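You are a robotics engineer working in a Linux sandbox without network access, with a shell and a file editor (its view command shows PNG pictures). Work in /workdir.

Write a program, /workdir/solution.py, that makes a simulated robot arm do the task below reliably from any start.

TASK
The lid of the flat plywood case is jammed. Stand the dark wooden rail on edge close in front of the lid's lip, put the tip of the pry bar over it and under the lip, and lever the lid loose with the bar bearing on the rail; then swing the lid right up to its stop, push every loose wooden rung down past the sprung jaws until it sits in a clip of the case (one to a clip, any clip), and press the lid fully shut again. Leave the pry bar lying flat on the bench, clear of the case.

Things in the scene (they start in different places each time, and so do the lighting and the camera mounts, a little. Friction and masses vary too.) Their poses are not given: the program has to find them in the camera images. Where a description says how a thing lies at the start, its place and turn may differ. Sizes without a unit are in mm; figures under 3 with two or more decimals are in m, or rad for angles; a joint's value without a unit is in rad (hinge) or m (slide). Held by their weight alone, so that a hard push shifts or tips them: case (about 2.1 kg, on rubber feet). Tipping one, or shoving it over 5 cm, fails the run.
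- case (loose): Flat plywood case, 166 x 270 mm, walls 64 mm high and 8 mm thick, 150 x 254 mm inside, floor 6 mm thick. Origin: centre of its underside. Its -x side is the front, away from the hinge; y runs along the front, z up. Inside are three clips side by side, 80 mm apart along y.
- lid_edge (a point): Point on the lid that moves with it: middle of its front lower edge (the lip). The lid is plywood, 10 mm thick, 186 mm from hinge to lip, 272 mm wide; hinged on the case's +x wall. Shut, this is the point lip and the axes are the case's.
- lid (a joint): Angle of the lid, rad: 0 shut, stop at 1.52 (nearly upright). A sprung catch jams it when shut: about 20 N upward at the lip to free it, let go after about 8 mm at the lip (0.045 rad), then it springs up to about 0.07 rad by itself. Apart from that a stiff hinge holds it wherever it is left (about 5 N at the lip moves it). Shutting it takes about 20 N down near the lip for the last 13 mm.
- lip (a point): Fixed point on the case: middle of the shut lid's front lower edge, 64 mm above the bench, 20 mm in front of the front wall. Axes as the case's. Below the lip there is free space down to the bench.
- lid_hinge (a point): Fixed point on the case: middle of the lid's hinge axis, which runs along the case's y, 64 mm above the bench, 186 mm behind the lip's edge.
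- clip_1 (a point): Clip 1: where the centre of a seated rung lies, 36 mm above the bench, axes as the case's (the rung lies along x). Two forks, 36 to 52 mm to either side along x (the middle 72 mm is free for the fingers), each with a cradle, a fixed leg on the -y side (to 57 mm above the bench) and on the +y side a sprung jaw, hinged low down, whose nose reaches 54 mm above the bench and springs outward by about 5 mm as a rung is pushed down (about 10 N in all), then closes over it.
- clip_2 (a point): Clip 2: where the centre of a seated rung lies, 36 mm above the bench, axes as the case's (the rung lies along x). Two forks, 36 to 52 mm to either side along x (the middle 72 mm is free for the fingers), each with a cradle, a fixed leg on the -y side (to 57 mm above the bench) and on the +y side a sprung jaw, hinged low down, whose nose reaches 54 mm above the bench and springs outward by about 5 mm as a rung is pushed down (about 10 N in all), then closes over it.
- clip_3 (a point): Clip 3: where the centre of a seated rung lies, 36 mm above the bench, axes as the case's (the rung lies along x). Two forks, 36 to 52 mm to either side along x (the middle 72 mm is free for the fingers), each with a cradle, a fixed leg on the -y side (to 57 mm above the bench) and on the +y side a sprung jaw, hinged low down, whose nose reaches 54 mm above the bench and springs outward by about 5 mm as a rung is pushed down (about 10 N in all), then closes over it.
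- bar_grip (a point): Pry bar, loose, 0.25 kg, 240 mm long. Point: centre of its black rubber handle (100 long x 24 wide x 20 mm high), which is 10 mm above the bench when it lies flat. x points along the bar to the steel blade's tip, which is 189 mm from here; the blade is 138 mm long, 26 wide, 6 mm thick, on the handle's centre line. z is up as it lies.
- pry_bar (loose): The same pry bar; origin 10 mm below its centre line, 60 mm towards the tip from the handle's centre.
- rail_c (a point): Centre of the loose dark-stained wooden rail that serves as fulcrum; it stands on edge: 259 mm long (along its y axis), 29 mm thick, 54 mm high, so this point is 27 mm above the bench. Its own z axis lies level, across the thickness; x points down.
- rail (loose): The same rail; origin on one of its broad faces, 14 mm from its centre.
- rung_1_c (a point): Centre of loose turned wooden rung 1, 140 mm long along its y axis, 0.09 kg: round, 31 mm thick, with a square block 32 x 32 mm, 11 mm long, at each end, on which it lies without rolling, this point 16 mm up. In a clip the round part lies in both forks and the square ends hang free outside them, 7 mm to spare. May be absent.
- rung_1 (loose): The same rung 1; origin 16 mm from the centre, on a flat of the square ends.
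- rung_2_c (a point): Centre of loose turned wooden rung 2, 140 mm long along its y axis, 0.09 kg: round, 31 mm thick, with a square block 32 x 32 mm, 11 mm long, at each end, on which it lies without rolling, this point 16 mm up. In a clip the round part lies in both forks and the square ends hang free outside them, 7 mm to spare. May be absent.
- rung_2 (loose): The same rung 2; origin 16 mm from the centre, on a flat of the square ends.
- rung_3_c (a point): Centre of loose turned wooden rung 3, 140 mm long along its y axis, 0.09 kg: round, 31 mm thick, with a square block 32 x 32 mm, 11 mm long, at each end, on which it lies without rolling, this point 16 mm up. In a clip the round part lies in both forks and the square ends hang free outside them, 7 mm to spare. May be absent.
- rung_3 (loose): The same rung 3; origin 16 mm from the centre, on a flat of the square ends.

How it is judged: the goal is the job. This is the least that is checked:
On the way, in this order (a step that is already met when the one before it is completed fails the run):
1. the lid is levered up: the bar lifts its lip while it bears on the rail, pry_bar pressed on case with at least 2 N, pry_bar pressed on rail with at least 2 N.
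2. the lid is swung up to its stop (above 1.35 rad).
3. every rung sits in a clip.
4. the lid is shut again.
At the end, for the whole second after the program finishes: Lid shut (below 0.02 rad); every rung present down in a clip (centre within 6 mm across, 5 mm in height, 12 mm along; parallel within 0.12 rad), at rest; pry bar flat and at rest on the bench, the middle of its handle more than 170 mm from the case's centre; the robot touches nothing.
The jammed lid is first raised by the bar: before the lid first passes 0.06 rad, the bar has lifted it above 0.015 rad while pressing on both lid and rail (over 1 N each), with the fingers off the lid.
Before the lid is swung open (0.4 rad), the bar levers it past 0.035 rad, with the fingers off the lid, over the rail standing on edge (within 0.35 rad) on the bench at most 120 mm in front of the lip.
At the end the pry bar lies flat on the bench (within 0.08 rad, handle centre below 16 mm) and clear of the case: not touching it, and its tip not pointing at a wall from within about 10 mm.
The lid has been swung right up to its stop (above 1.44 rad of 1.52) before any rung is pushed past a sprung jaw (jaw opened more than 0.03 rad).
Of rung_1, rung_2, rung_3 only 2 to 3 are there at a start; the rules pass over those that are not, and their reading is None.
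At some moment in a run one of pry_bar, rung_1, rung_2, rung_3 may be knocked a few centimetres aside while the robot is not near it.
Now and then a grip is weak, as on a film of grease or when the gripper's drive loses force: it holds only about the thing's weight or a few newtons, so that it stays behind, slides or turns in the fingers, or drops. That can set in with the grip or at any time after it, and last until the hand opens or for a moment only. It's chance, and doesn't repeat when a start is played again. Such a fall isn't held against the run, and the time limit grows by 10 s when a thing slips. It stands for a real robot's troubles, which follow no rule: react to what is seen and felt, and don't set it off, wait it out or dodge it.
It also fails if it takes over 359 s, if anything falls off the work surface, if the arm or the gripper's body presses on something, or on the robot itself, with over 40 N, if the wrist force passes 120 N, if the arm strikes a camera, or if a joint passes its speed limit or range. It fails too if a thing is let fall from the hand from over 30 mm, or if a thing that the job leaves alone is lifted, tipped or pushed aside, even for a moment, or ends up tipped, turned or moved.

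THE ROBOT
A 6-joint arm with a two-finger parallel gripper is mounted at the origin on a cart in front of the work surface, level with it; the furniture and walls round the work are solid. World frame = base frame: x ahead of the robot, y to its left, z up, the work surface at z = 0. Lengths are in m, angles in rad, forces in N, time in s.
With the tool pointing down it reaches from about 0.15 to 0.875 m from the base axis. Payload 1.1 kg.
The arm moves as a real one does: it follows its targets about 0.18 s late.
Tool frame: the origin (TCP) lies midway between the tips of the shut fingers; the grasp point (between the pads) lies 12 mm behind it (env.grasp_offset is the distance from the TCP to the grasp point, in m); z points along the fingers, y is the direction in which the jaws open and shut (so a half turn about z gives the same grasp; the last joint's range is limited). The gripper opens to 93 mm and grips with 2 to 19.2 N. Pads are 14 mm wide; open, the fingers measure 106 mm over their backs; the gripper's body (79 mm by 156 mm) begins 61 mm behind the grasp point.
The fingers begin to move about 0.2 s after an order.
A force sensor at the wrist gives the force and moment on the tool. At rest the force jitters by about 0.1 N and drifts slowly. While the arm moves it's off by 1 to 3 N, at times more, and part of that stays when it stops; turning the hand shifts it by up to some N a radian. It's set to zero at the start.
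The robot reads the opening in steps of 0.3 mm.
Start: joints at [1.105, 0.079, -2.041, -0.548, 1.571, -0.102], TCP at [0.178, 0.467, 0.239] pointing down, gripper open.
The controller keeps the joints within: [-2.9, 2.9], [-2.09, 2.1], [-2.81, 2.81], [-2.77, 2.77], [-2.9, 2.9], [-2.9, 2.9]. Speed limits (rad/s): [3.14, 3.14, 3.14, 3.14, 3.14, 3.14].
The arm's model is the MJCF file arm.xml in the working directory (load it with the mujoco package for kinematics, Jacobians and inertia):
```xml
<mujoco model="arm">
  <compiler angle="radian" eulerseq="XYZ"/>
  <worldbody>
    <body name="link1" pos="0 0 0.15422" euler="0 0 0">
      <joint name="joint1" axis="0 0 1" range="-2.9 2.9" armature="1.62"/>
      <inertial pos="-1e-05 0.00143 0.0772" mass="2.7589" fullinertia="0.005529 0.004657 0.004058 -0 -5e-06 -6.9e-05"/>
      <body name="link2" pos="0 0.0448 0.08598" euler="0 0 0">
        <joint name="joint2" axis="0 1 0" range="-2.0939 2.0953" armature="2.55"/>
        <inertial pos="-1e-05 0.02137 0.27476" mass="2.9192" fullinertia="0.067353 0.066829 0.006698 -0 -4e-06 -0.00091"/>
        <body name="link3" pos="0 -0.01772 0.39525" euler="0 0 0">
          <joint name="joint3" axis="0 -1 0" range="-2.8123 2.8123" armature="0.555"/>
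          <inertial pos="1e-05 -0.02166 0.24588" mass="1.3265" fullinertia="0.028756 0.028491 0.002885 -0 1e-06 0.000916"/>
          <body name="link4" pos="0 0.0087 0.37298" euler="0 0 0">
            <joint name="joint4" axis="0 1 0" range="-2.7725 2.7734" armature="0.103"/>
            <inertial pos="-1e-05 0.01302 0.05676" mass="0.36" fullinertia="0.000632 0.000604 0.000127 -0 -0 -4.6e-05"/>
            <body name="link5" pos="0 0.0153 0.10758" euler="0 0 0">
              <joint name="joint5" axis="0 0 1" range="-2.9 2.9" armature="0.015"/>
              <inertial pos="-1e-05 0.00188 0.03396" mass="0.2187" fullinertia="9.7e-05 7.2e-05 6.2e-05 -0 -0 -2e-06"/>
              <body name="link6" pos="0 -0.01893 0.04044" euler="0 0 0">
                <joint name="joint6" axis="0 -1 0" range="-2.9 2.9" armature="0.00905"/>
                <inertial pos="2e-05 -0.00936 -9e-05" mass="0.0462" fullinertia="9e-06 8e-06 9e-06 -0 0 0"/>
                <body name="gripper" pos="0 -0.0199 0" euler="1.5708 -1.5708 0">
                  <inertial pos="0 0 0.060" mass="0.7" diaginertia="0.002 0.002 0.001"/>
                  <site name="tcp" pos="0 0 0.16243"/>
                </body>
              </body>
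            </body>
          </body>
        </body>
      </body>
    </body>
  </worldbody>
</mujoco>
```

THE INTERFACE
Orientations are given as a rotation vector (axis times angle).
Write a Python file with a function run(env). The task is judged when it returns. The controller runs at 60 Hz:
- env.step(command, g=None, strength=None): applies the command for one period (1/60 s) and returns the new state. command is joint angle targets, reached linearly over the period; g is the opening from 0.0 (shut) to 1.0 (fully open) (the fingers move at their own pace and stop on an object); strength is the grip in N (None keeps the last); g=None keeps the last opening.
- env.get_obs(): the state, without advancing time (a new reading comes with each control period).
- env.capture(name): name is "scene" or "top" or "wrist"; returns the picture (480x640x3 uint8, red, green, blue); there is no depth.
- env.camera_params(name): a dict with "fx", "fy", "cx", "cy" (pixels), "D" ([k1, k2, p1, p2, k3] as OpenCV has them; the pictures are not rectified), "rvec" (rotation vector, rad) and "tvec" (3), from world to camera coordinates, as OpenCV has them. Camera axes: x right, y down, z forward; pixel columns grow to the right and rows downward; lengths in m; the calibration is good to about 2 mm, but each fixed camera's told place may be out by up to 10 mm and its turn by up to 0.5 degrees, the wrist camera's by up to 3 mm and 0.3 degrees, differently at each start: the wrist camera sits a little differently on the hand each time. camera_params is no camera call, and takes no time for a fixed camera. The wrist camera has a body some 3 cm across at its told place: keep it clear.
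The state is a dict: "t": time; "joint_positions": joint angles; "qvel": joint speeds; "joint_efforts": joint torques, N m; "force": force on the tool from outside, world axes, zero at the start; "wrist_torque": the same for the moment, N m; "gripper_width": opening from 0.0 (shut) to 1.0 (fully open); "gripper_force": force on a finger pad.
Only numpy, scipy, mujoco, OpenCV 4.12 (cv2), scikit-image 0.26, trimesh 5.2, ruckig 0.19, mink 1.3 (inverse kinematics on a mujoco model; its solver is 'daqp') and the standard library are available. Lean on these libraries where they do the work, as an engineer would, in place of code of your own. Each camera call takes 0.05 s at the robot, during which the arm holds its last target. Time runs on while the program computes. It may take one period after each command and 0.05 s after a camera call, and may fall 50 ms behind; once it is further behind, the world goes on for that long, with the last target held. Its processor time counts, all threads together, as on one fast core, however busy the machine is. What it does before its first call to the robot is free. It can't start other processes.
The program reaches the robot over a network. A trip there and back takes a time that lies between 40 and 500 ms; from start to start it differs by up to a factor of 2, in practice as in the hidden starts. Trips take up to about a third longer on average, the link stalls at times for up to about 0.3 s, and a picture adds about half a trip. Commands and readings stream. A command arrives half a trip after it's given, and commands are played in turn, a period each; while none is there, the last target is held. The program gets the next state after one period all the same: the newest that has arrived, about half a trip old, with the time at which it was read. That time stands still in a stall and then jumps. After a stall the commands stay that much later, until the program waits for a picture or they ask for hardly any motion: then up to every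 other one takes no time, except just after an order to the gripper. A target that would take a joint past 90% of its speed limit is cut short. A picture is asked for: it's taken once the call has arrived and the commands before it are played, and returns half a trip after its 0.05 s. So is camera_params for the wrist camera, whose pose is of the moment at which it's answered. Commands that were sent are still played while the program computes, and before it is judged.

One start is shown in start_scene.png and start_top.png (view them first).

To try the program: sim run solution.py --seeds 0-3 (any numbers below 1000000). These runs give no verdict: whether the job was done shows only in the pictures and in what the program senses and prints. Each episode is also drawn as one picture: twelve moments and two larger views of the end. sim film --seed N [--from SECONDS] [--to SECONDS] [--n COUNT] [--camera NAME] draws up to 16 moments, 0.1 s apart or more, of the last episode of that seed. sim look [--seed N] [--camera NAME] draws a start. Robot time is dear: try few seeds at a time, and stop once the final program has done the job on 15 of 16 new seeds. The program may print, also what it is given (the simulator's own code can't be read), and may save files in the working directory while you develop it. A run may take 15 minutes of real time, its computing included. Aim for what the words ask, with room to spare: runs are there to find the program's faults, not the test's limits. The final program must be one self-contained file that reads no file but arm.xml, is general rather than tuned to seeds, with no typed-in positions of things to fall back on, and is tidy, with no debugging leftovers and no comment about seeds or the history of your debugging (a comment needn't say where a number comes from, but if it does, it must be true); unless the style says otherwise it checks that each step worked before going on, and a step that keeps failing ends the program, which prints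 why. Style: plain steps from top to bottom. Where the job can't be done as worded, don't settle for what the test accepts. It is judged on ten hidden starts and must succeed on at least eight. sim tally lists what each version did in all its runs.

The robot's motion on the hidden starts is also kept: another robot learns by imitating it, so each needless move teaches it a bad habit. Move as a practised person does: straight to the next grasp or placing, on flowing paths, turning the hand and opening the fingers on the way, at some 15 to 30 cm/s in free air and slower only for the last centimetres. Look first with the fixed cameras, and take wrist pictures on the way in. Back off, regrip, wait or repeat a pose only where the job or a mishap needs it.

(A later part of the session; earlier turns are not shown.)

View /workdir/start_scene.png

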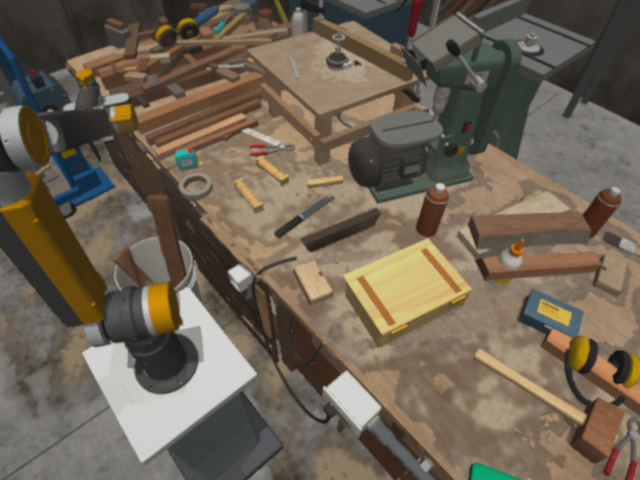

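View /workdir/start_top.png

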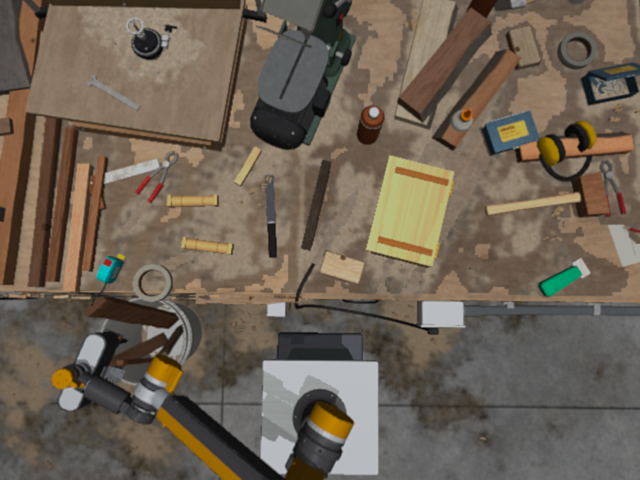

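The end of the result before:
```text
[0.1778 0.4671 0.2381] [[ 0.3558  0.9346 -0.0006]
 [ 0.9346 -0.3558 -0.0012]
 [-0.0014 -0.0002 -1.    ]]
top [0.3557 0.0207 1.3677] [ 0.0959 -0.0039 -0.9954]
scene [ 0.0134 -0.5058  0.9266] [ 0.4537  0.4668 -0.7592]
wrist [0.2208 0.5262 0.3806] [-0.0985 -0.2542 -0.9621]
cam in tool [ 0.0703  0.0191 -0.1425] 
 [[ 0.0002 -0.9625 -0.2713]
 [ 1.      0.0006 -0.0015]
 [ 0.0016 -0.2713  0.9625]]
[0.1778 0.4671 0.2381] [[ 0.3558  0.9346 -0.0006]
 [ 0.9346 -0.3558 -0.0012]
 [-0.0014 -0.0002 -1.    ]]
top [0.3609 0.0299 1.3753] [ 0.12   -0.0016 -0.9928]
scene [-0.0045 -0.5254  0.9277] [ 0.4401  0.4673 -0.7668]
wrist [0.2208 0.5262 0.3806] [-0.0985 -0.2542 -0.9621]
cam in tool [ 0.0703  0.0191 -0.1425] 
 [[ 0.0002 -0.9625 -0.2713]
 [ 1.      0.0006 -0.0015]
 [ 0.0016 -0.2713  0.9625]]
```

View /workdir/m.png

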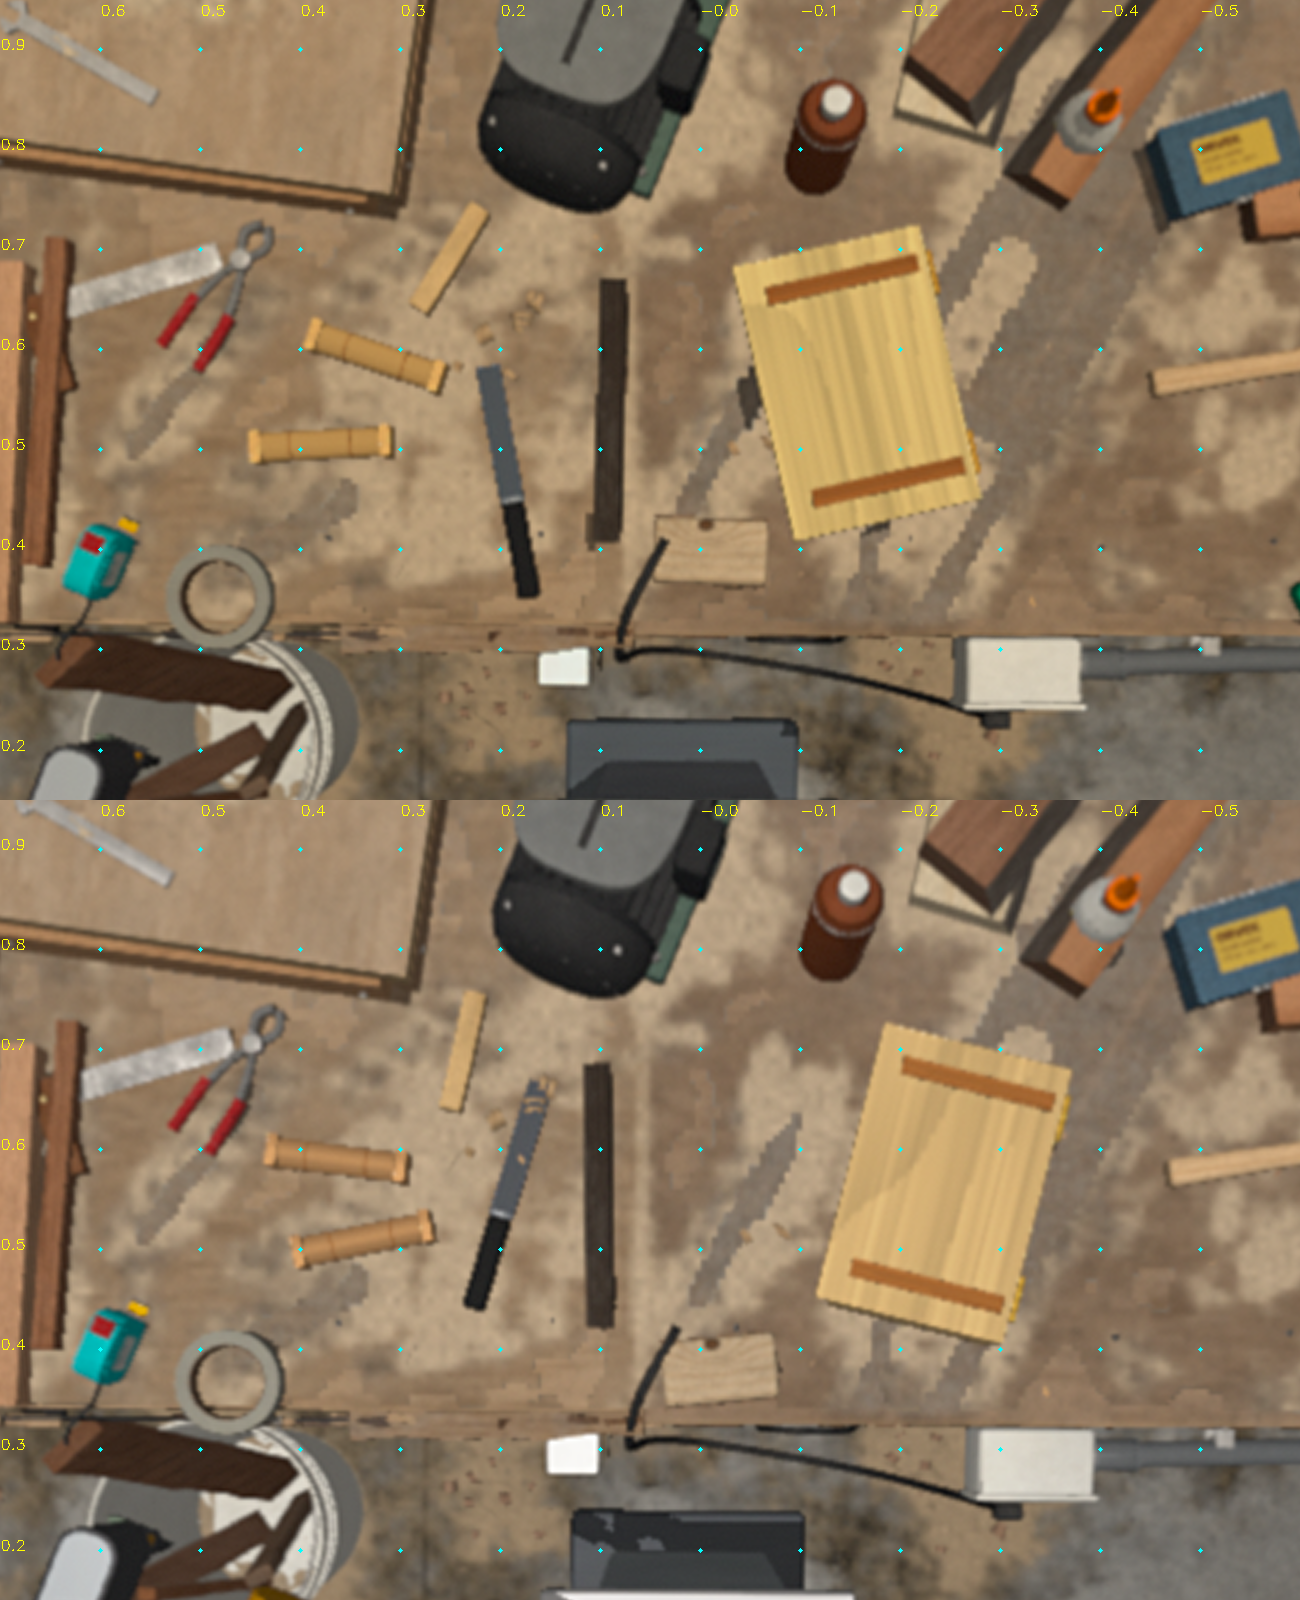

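```bash
cd /workdir; cat > dev/core0.py <<'E'
import numpy as np, cv2, pickle, time, mujoco, mink
from scipy.spatial.transform import Rotation as Rot
np.set_printoptions(precision=4,suppress=True,linewidth=160)
DT=1/60
MODEL=mujoco.MjModel.from_xml_path('arm.xml'); DATA=mujoco.MjData(MODEL)
def fk(q):
    DATA.qpos[:]=q; mujoco.mj_kinematics(MODEL,DATA)
    return DATA.site_xpos[0].copy(), DATA.site_xmat[0].reshape(3,3).copy()
def rot(p): return Rot.from_euler('ZYX',[p[3],p[4],np.pi+p[5]]).as_matrix()
class Arm:
    def __init__(s,env):
        s.env=env; s.obs=env.get_obs(); s.cfg=mink.Configuration(MODEL); s.cfg.update(s.obs['joint_positions'])
        s.task=mink.FrameTask('tcp','site',1.0,0.3)
        p,R=fk(s.cfg.q); s.pose=np.r_[p,np.arctan2(R[1,0],R[0,0]),0,0]; s.log=[]; s.pics=[]
    def step(s,pose,g=None,f=None):
        s.task.set_target(mink.SE3.from_rotation_and_translation(mink.SO3.from_matrix(rot(pose)),pose[:3]))
        for _ in range(2): s.cfg.integrate_inplace(mink.solve_ik(s.cfg,[s.task],1.0,'daqp',1e-8),1.0)
        s.pose=np.array(pose); s.obs=s.env.step(s.cfg.q,g,f); s.log.append((s.pose,s.cfg.q.copy(),s.obs))
    def move(s,p,v=.25,g=None,f=None):
        p=np.r_[p,np.zeros(6-len(p))]; a=s.pose.copy(); d=p-a
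        T=max(1.5*np.linalg.norm(d[:3])/v,1.5*np.abs(d[3:]).max()/1.2,.4); n=int(T/DT)
        for i in range(1,n+1):
            u=i/n; s.step(a+d*(u**3*(10-15*u+6*u*u)),g,f)
    def hold(s,T,g=None,f=None):
        for i in range(int(T/DT)): s.step(s.pose,g,f)
    def pic(s,n):
        im=s.env.capture(n); o=s.env.get_obs(); s.pics.append((n,im,s.env.camera_params(n),o))
    def save(s,name): pickle.dump(dict(log=s.log,pics=s.pics),open('data/'+name+'.pkl','wb'))
E
cat dev/core0.py > dev/p1.py; cat >> dev/p1.py <<'E'
def run(env):
    a=Arm(env); a.pic('top'); a.pic('scene'); a.pic('wrist')
    t=time.process_time()
    for p,g in [([.53,.34,.13,1.57],.6),([.52,.2,.16,0],.6),([.52,.08,.16,0],.6),([.40,.04,.18,0],0),([.55,-.15,.22,0],0),([.55,-.15,.22,1.57],1)]:
        a.move(p,g=g); a.hold(.5); a.pic('wrist'); print(fk(a.obs['joint_positions'])[0]-a.pose[:3],a.obs['force'],a.obs['wrist_torque'])
    print((time.process_time()-t)/len(a.log))
    a.save('p1')
E
sim run dev/p1.py --seeds 1; python -c "
import pickle,cv2,numpy as np
d=pickle.load(open('data/p1.pkl','rb'));ims=[p[1][...,::-1] for p in d['pics'][3:]]
cv2.imwrite('m.png',np.vstack([np.hstack(ims[i*3:i*3+3]) for i in range(2)]))"
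```

View /workdir/m.png

```bash
cd /workdir; mkdir -p looks; for s in $(seq 0 47); do f=$(sim look --seed $s --camera top | sed 's/picture: //'); mv $f looks/top_$s.png; done; ls looks | wc -l
```

```text
seed 1: ran (16.8 s)
  peaks (forces smoothed over 0.04 s; joint_speed as a share of its limit): {'wrist_N': 0.77, 'joint_speed': 0.47}
  printed:
    [-0.0002  0.0002  0.0002] [ 0.2748  0.3849 -0.0368] [0.0053 0.0004 0.003 ]
    [ 0.      0.0001 -0.0001] [-0.6014  0.024  -0.0914] [-0.0103  0.0035  0.0045]
    [-0.0001  0.0008 -0.0001] [-0.4949  0.2599  0.1557] [-0.0097 -0.005   0.0025]
    [ 0.0005  0.0002 -0.0002] [-0.8915 -0.0035  0.4136] [-0.0139 -0.0004 -0.0063]
    [-0.0002  0.0003  0.0001] [-0.7567 -0.0202  0.0085] [-0.0133 -0.0016 -0.0025]
    [-0.  0. -0.] [ 0.2184  0.2266 -0.0276] [ 0.0051 -0.0054 -0.0059]
    0.0033900592202462374
seed 1 drawn, picture: /workdir/pics/film_3_1.png
1 run
```

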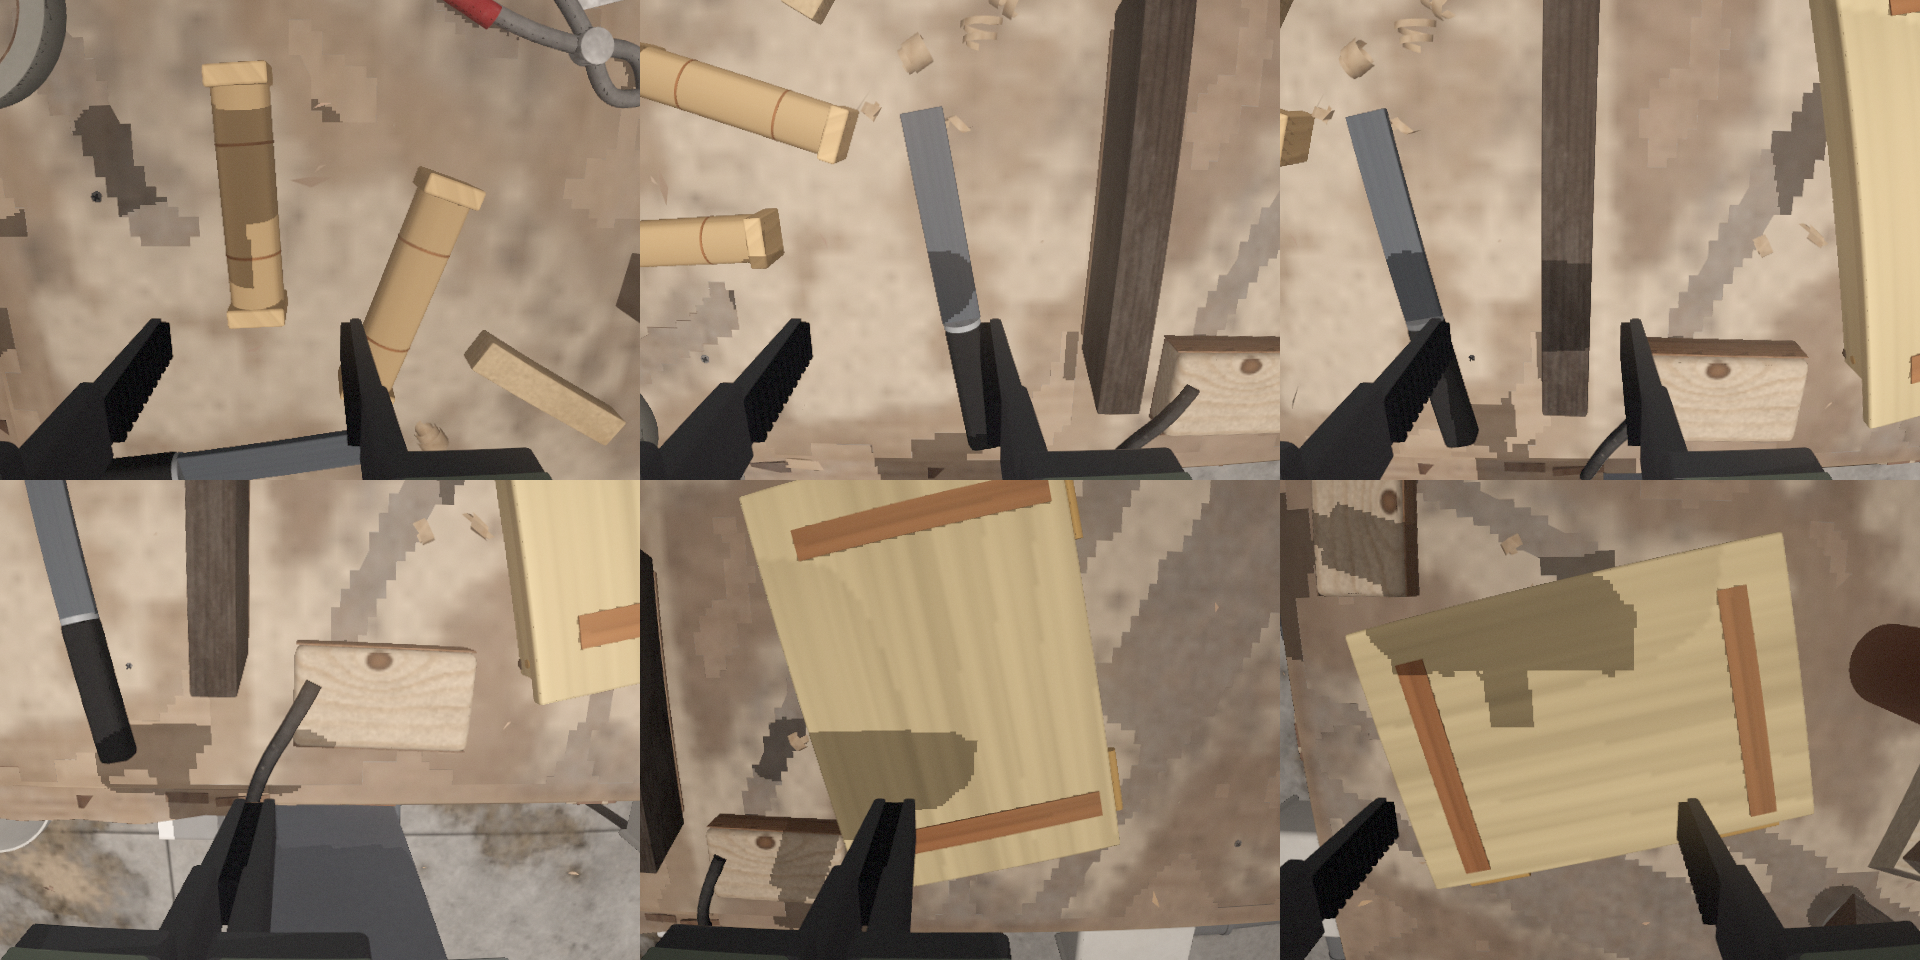

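```text
48
```

```bash
cd /workdir; python -c "
import cv2,numpy as np
for k in range(2):
  ims=[cv2.imread(f'looks/top_{i+24*k}.png')[110:320,110:510].copy() for i in range(24)]
  for i,m in enumerate(ims): cv2.putText(m,str(i+24*k),(5,20),0,.7,(255,255,0),2)
  cv2.imwrite(f'm{k}.png',cv2.resize(np.vstack([np.hstack(ims[i*4:i*4+4]) for i in range(6)]),None,fx=1.2,fy=1.2,interpolation=cv2.INTER_CUBIC))
"
```

View /workdir/m0.png

View /workdir/m1.png

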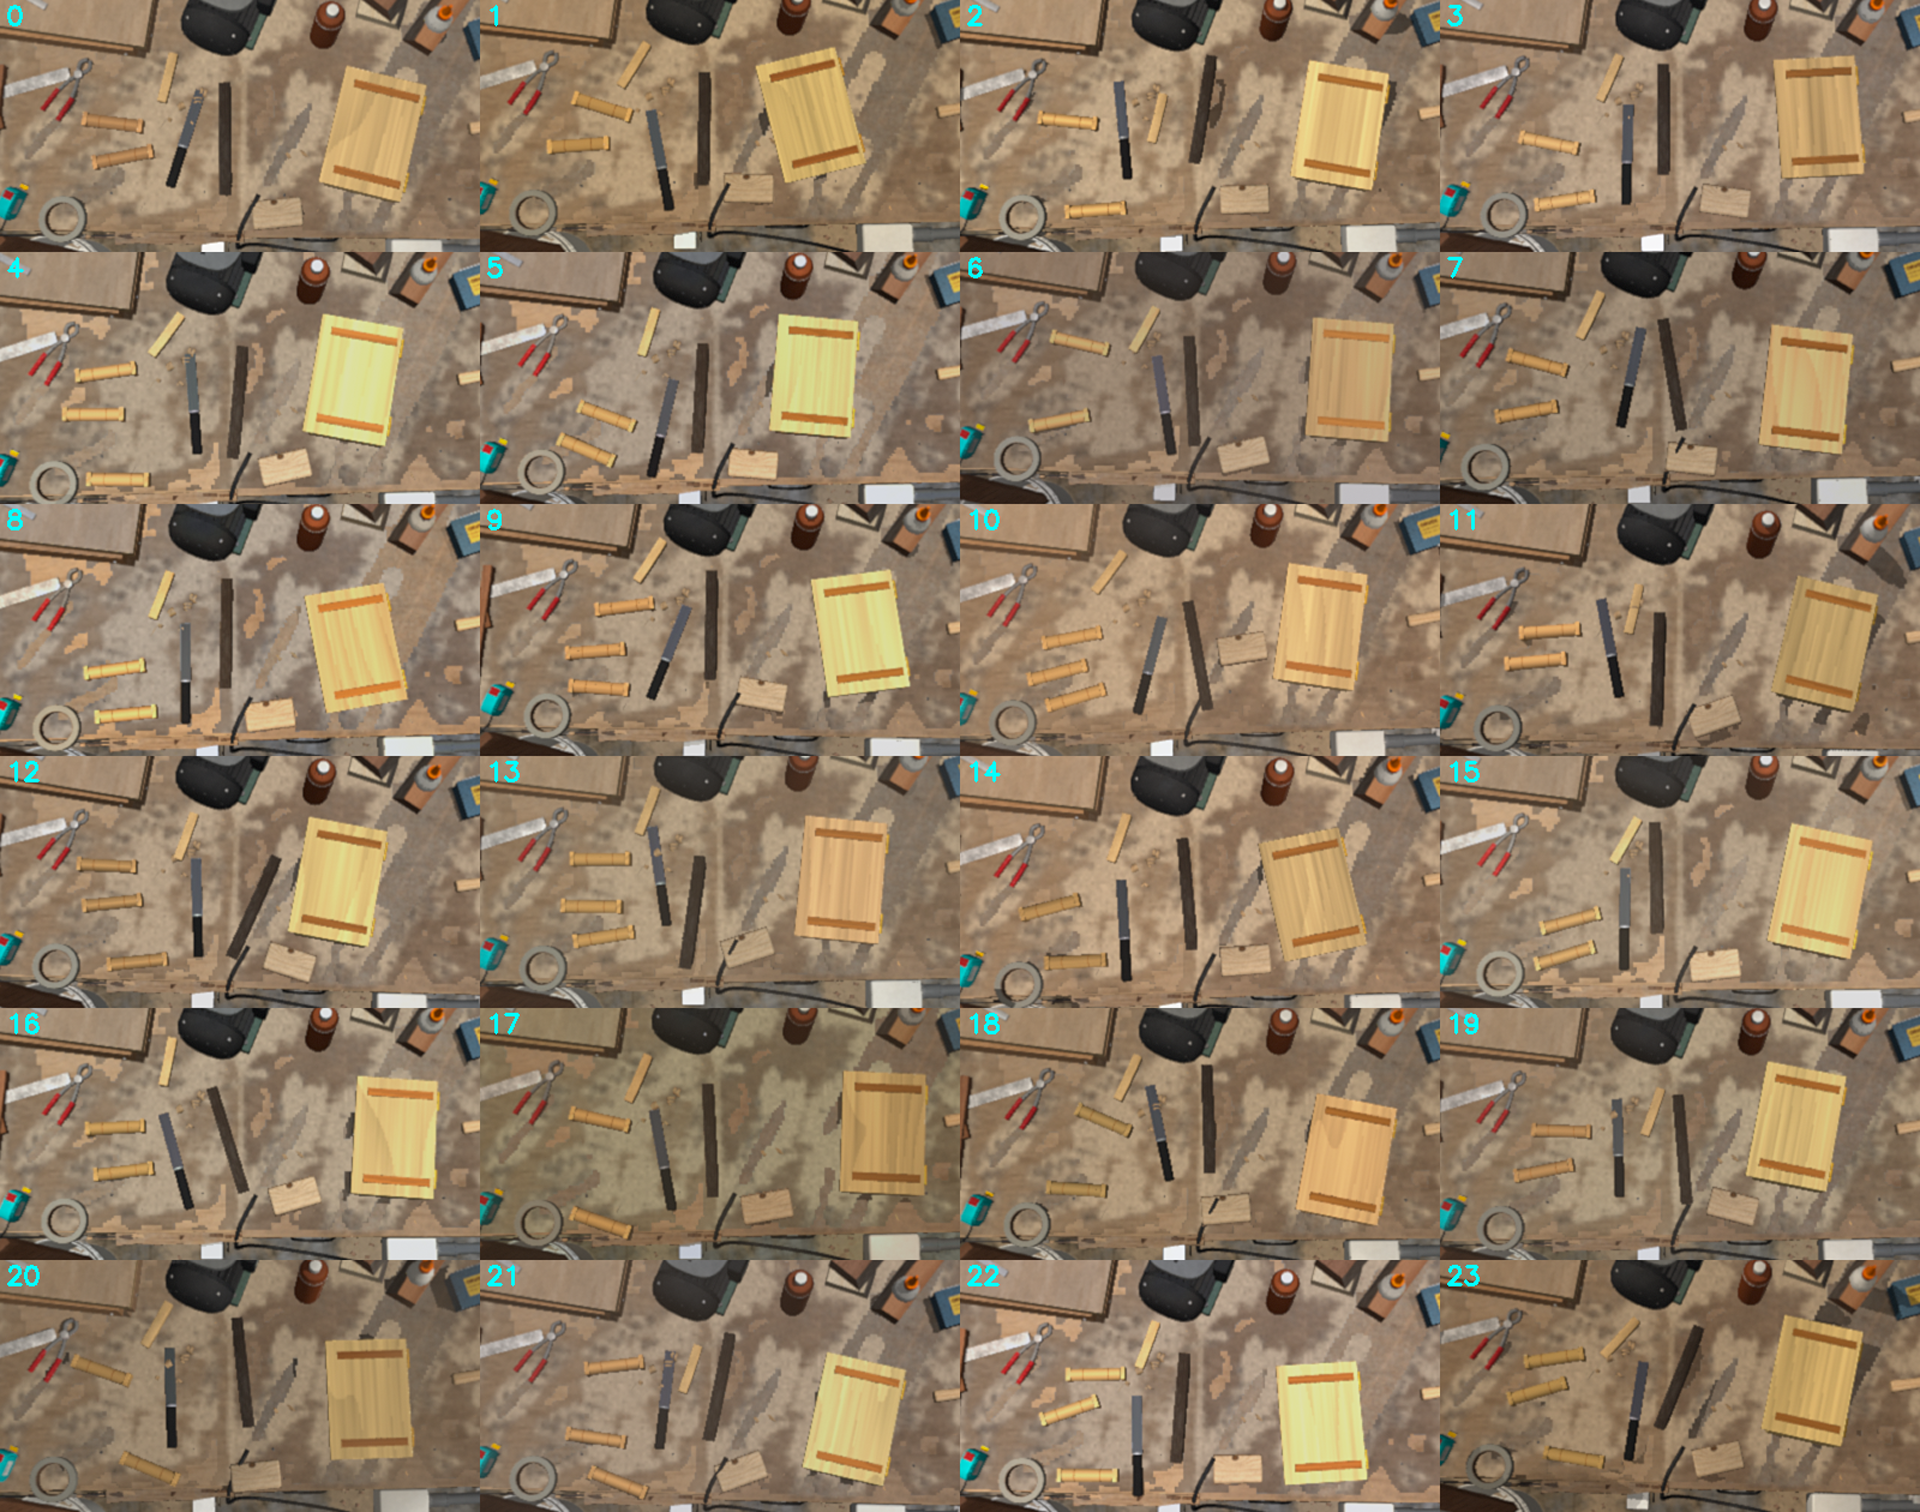

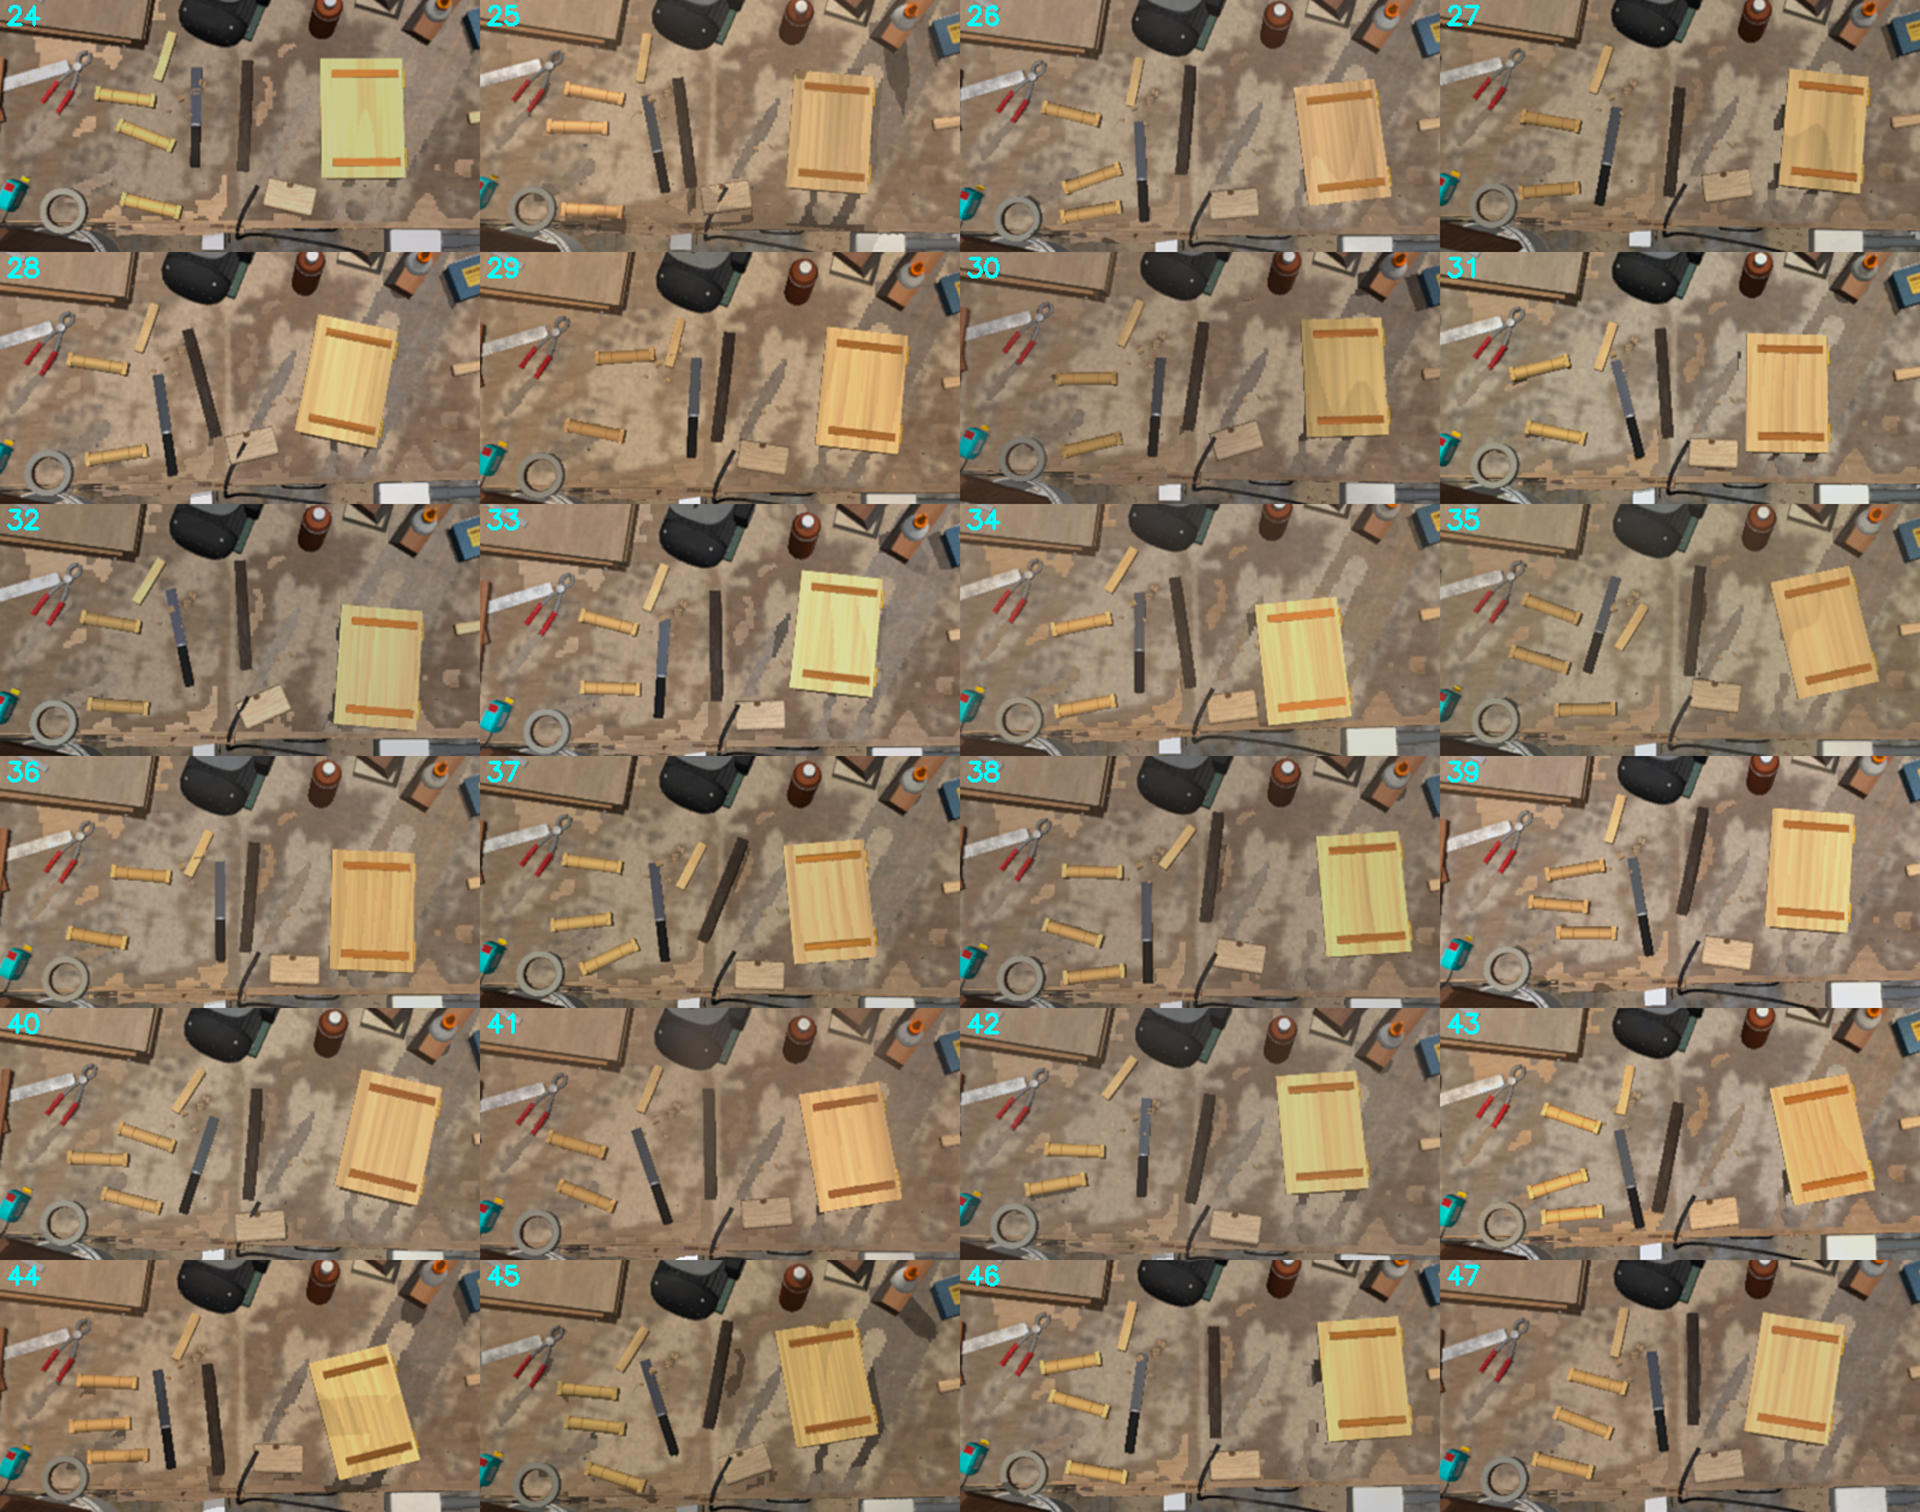

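```bash
cd /workdir; for s in $(seq 0 47); do f=$(sim look --seed $s --camera scene | sed 's/picture: //'); mv $f looks/scene_$s.png; done; python -c "
import cv2,numpy as np,pickle
def feat(im):
    l=np.log(im.astype(np.float32)+8); return l[...,1]-l[...,2], l[...,0]-l[...,2], l.mean(2)
rows=[]
def show(im):
    a,b,c=feat(im); g=lambda x,lo,hi:cv2.cvtColor(np.clip((x-lo)/(hi-lo)*255,0,255).astype(np.uint8),cv2.COLOR_GRAY2BGR)
    return np.hstack([im[...,::-1],g(a,0,.7),g(b,0,1.1)])
for s in [25,17,8,41]:
    rows.append(cv2.resize(show(cv2.imread(f'looks/top_{s}.png')[110:320,110:510,::-1]),(1920,336),interpolation=cv2.INTER_CUBIC))
cv2.imwrite('m0.png',np.vstack(rows))
d=pickle.load(open('data/p1.pkl','rb'))
cv2.imwrite('m1.png',np.vstack([show(d['pics'][i][1]) for i in (3,4,8)]))
"
```

View /workdir/m0.png

View /workdir/m1.png

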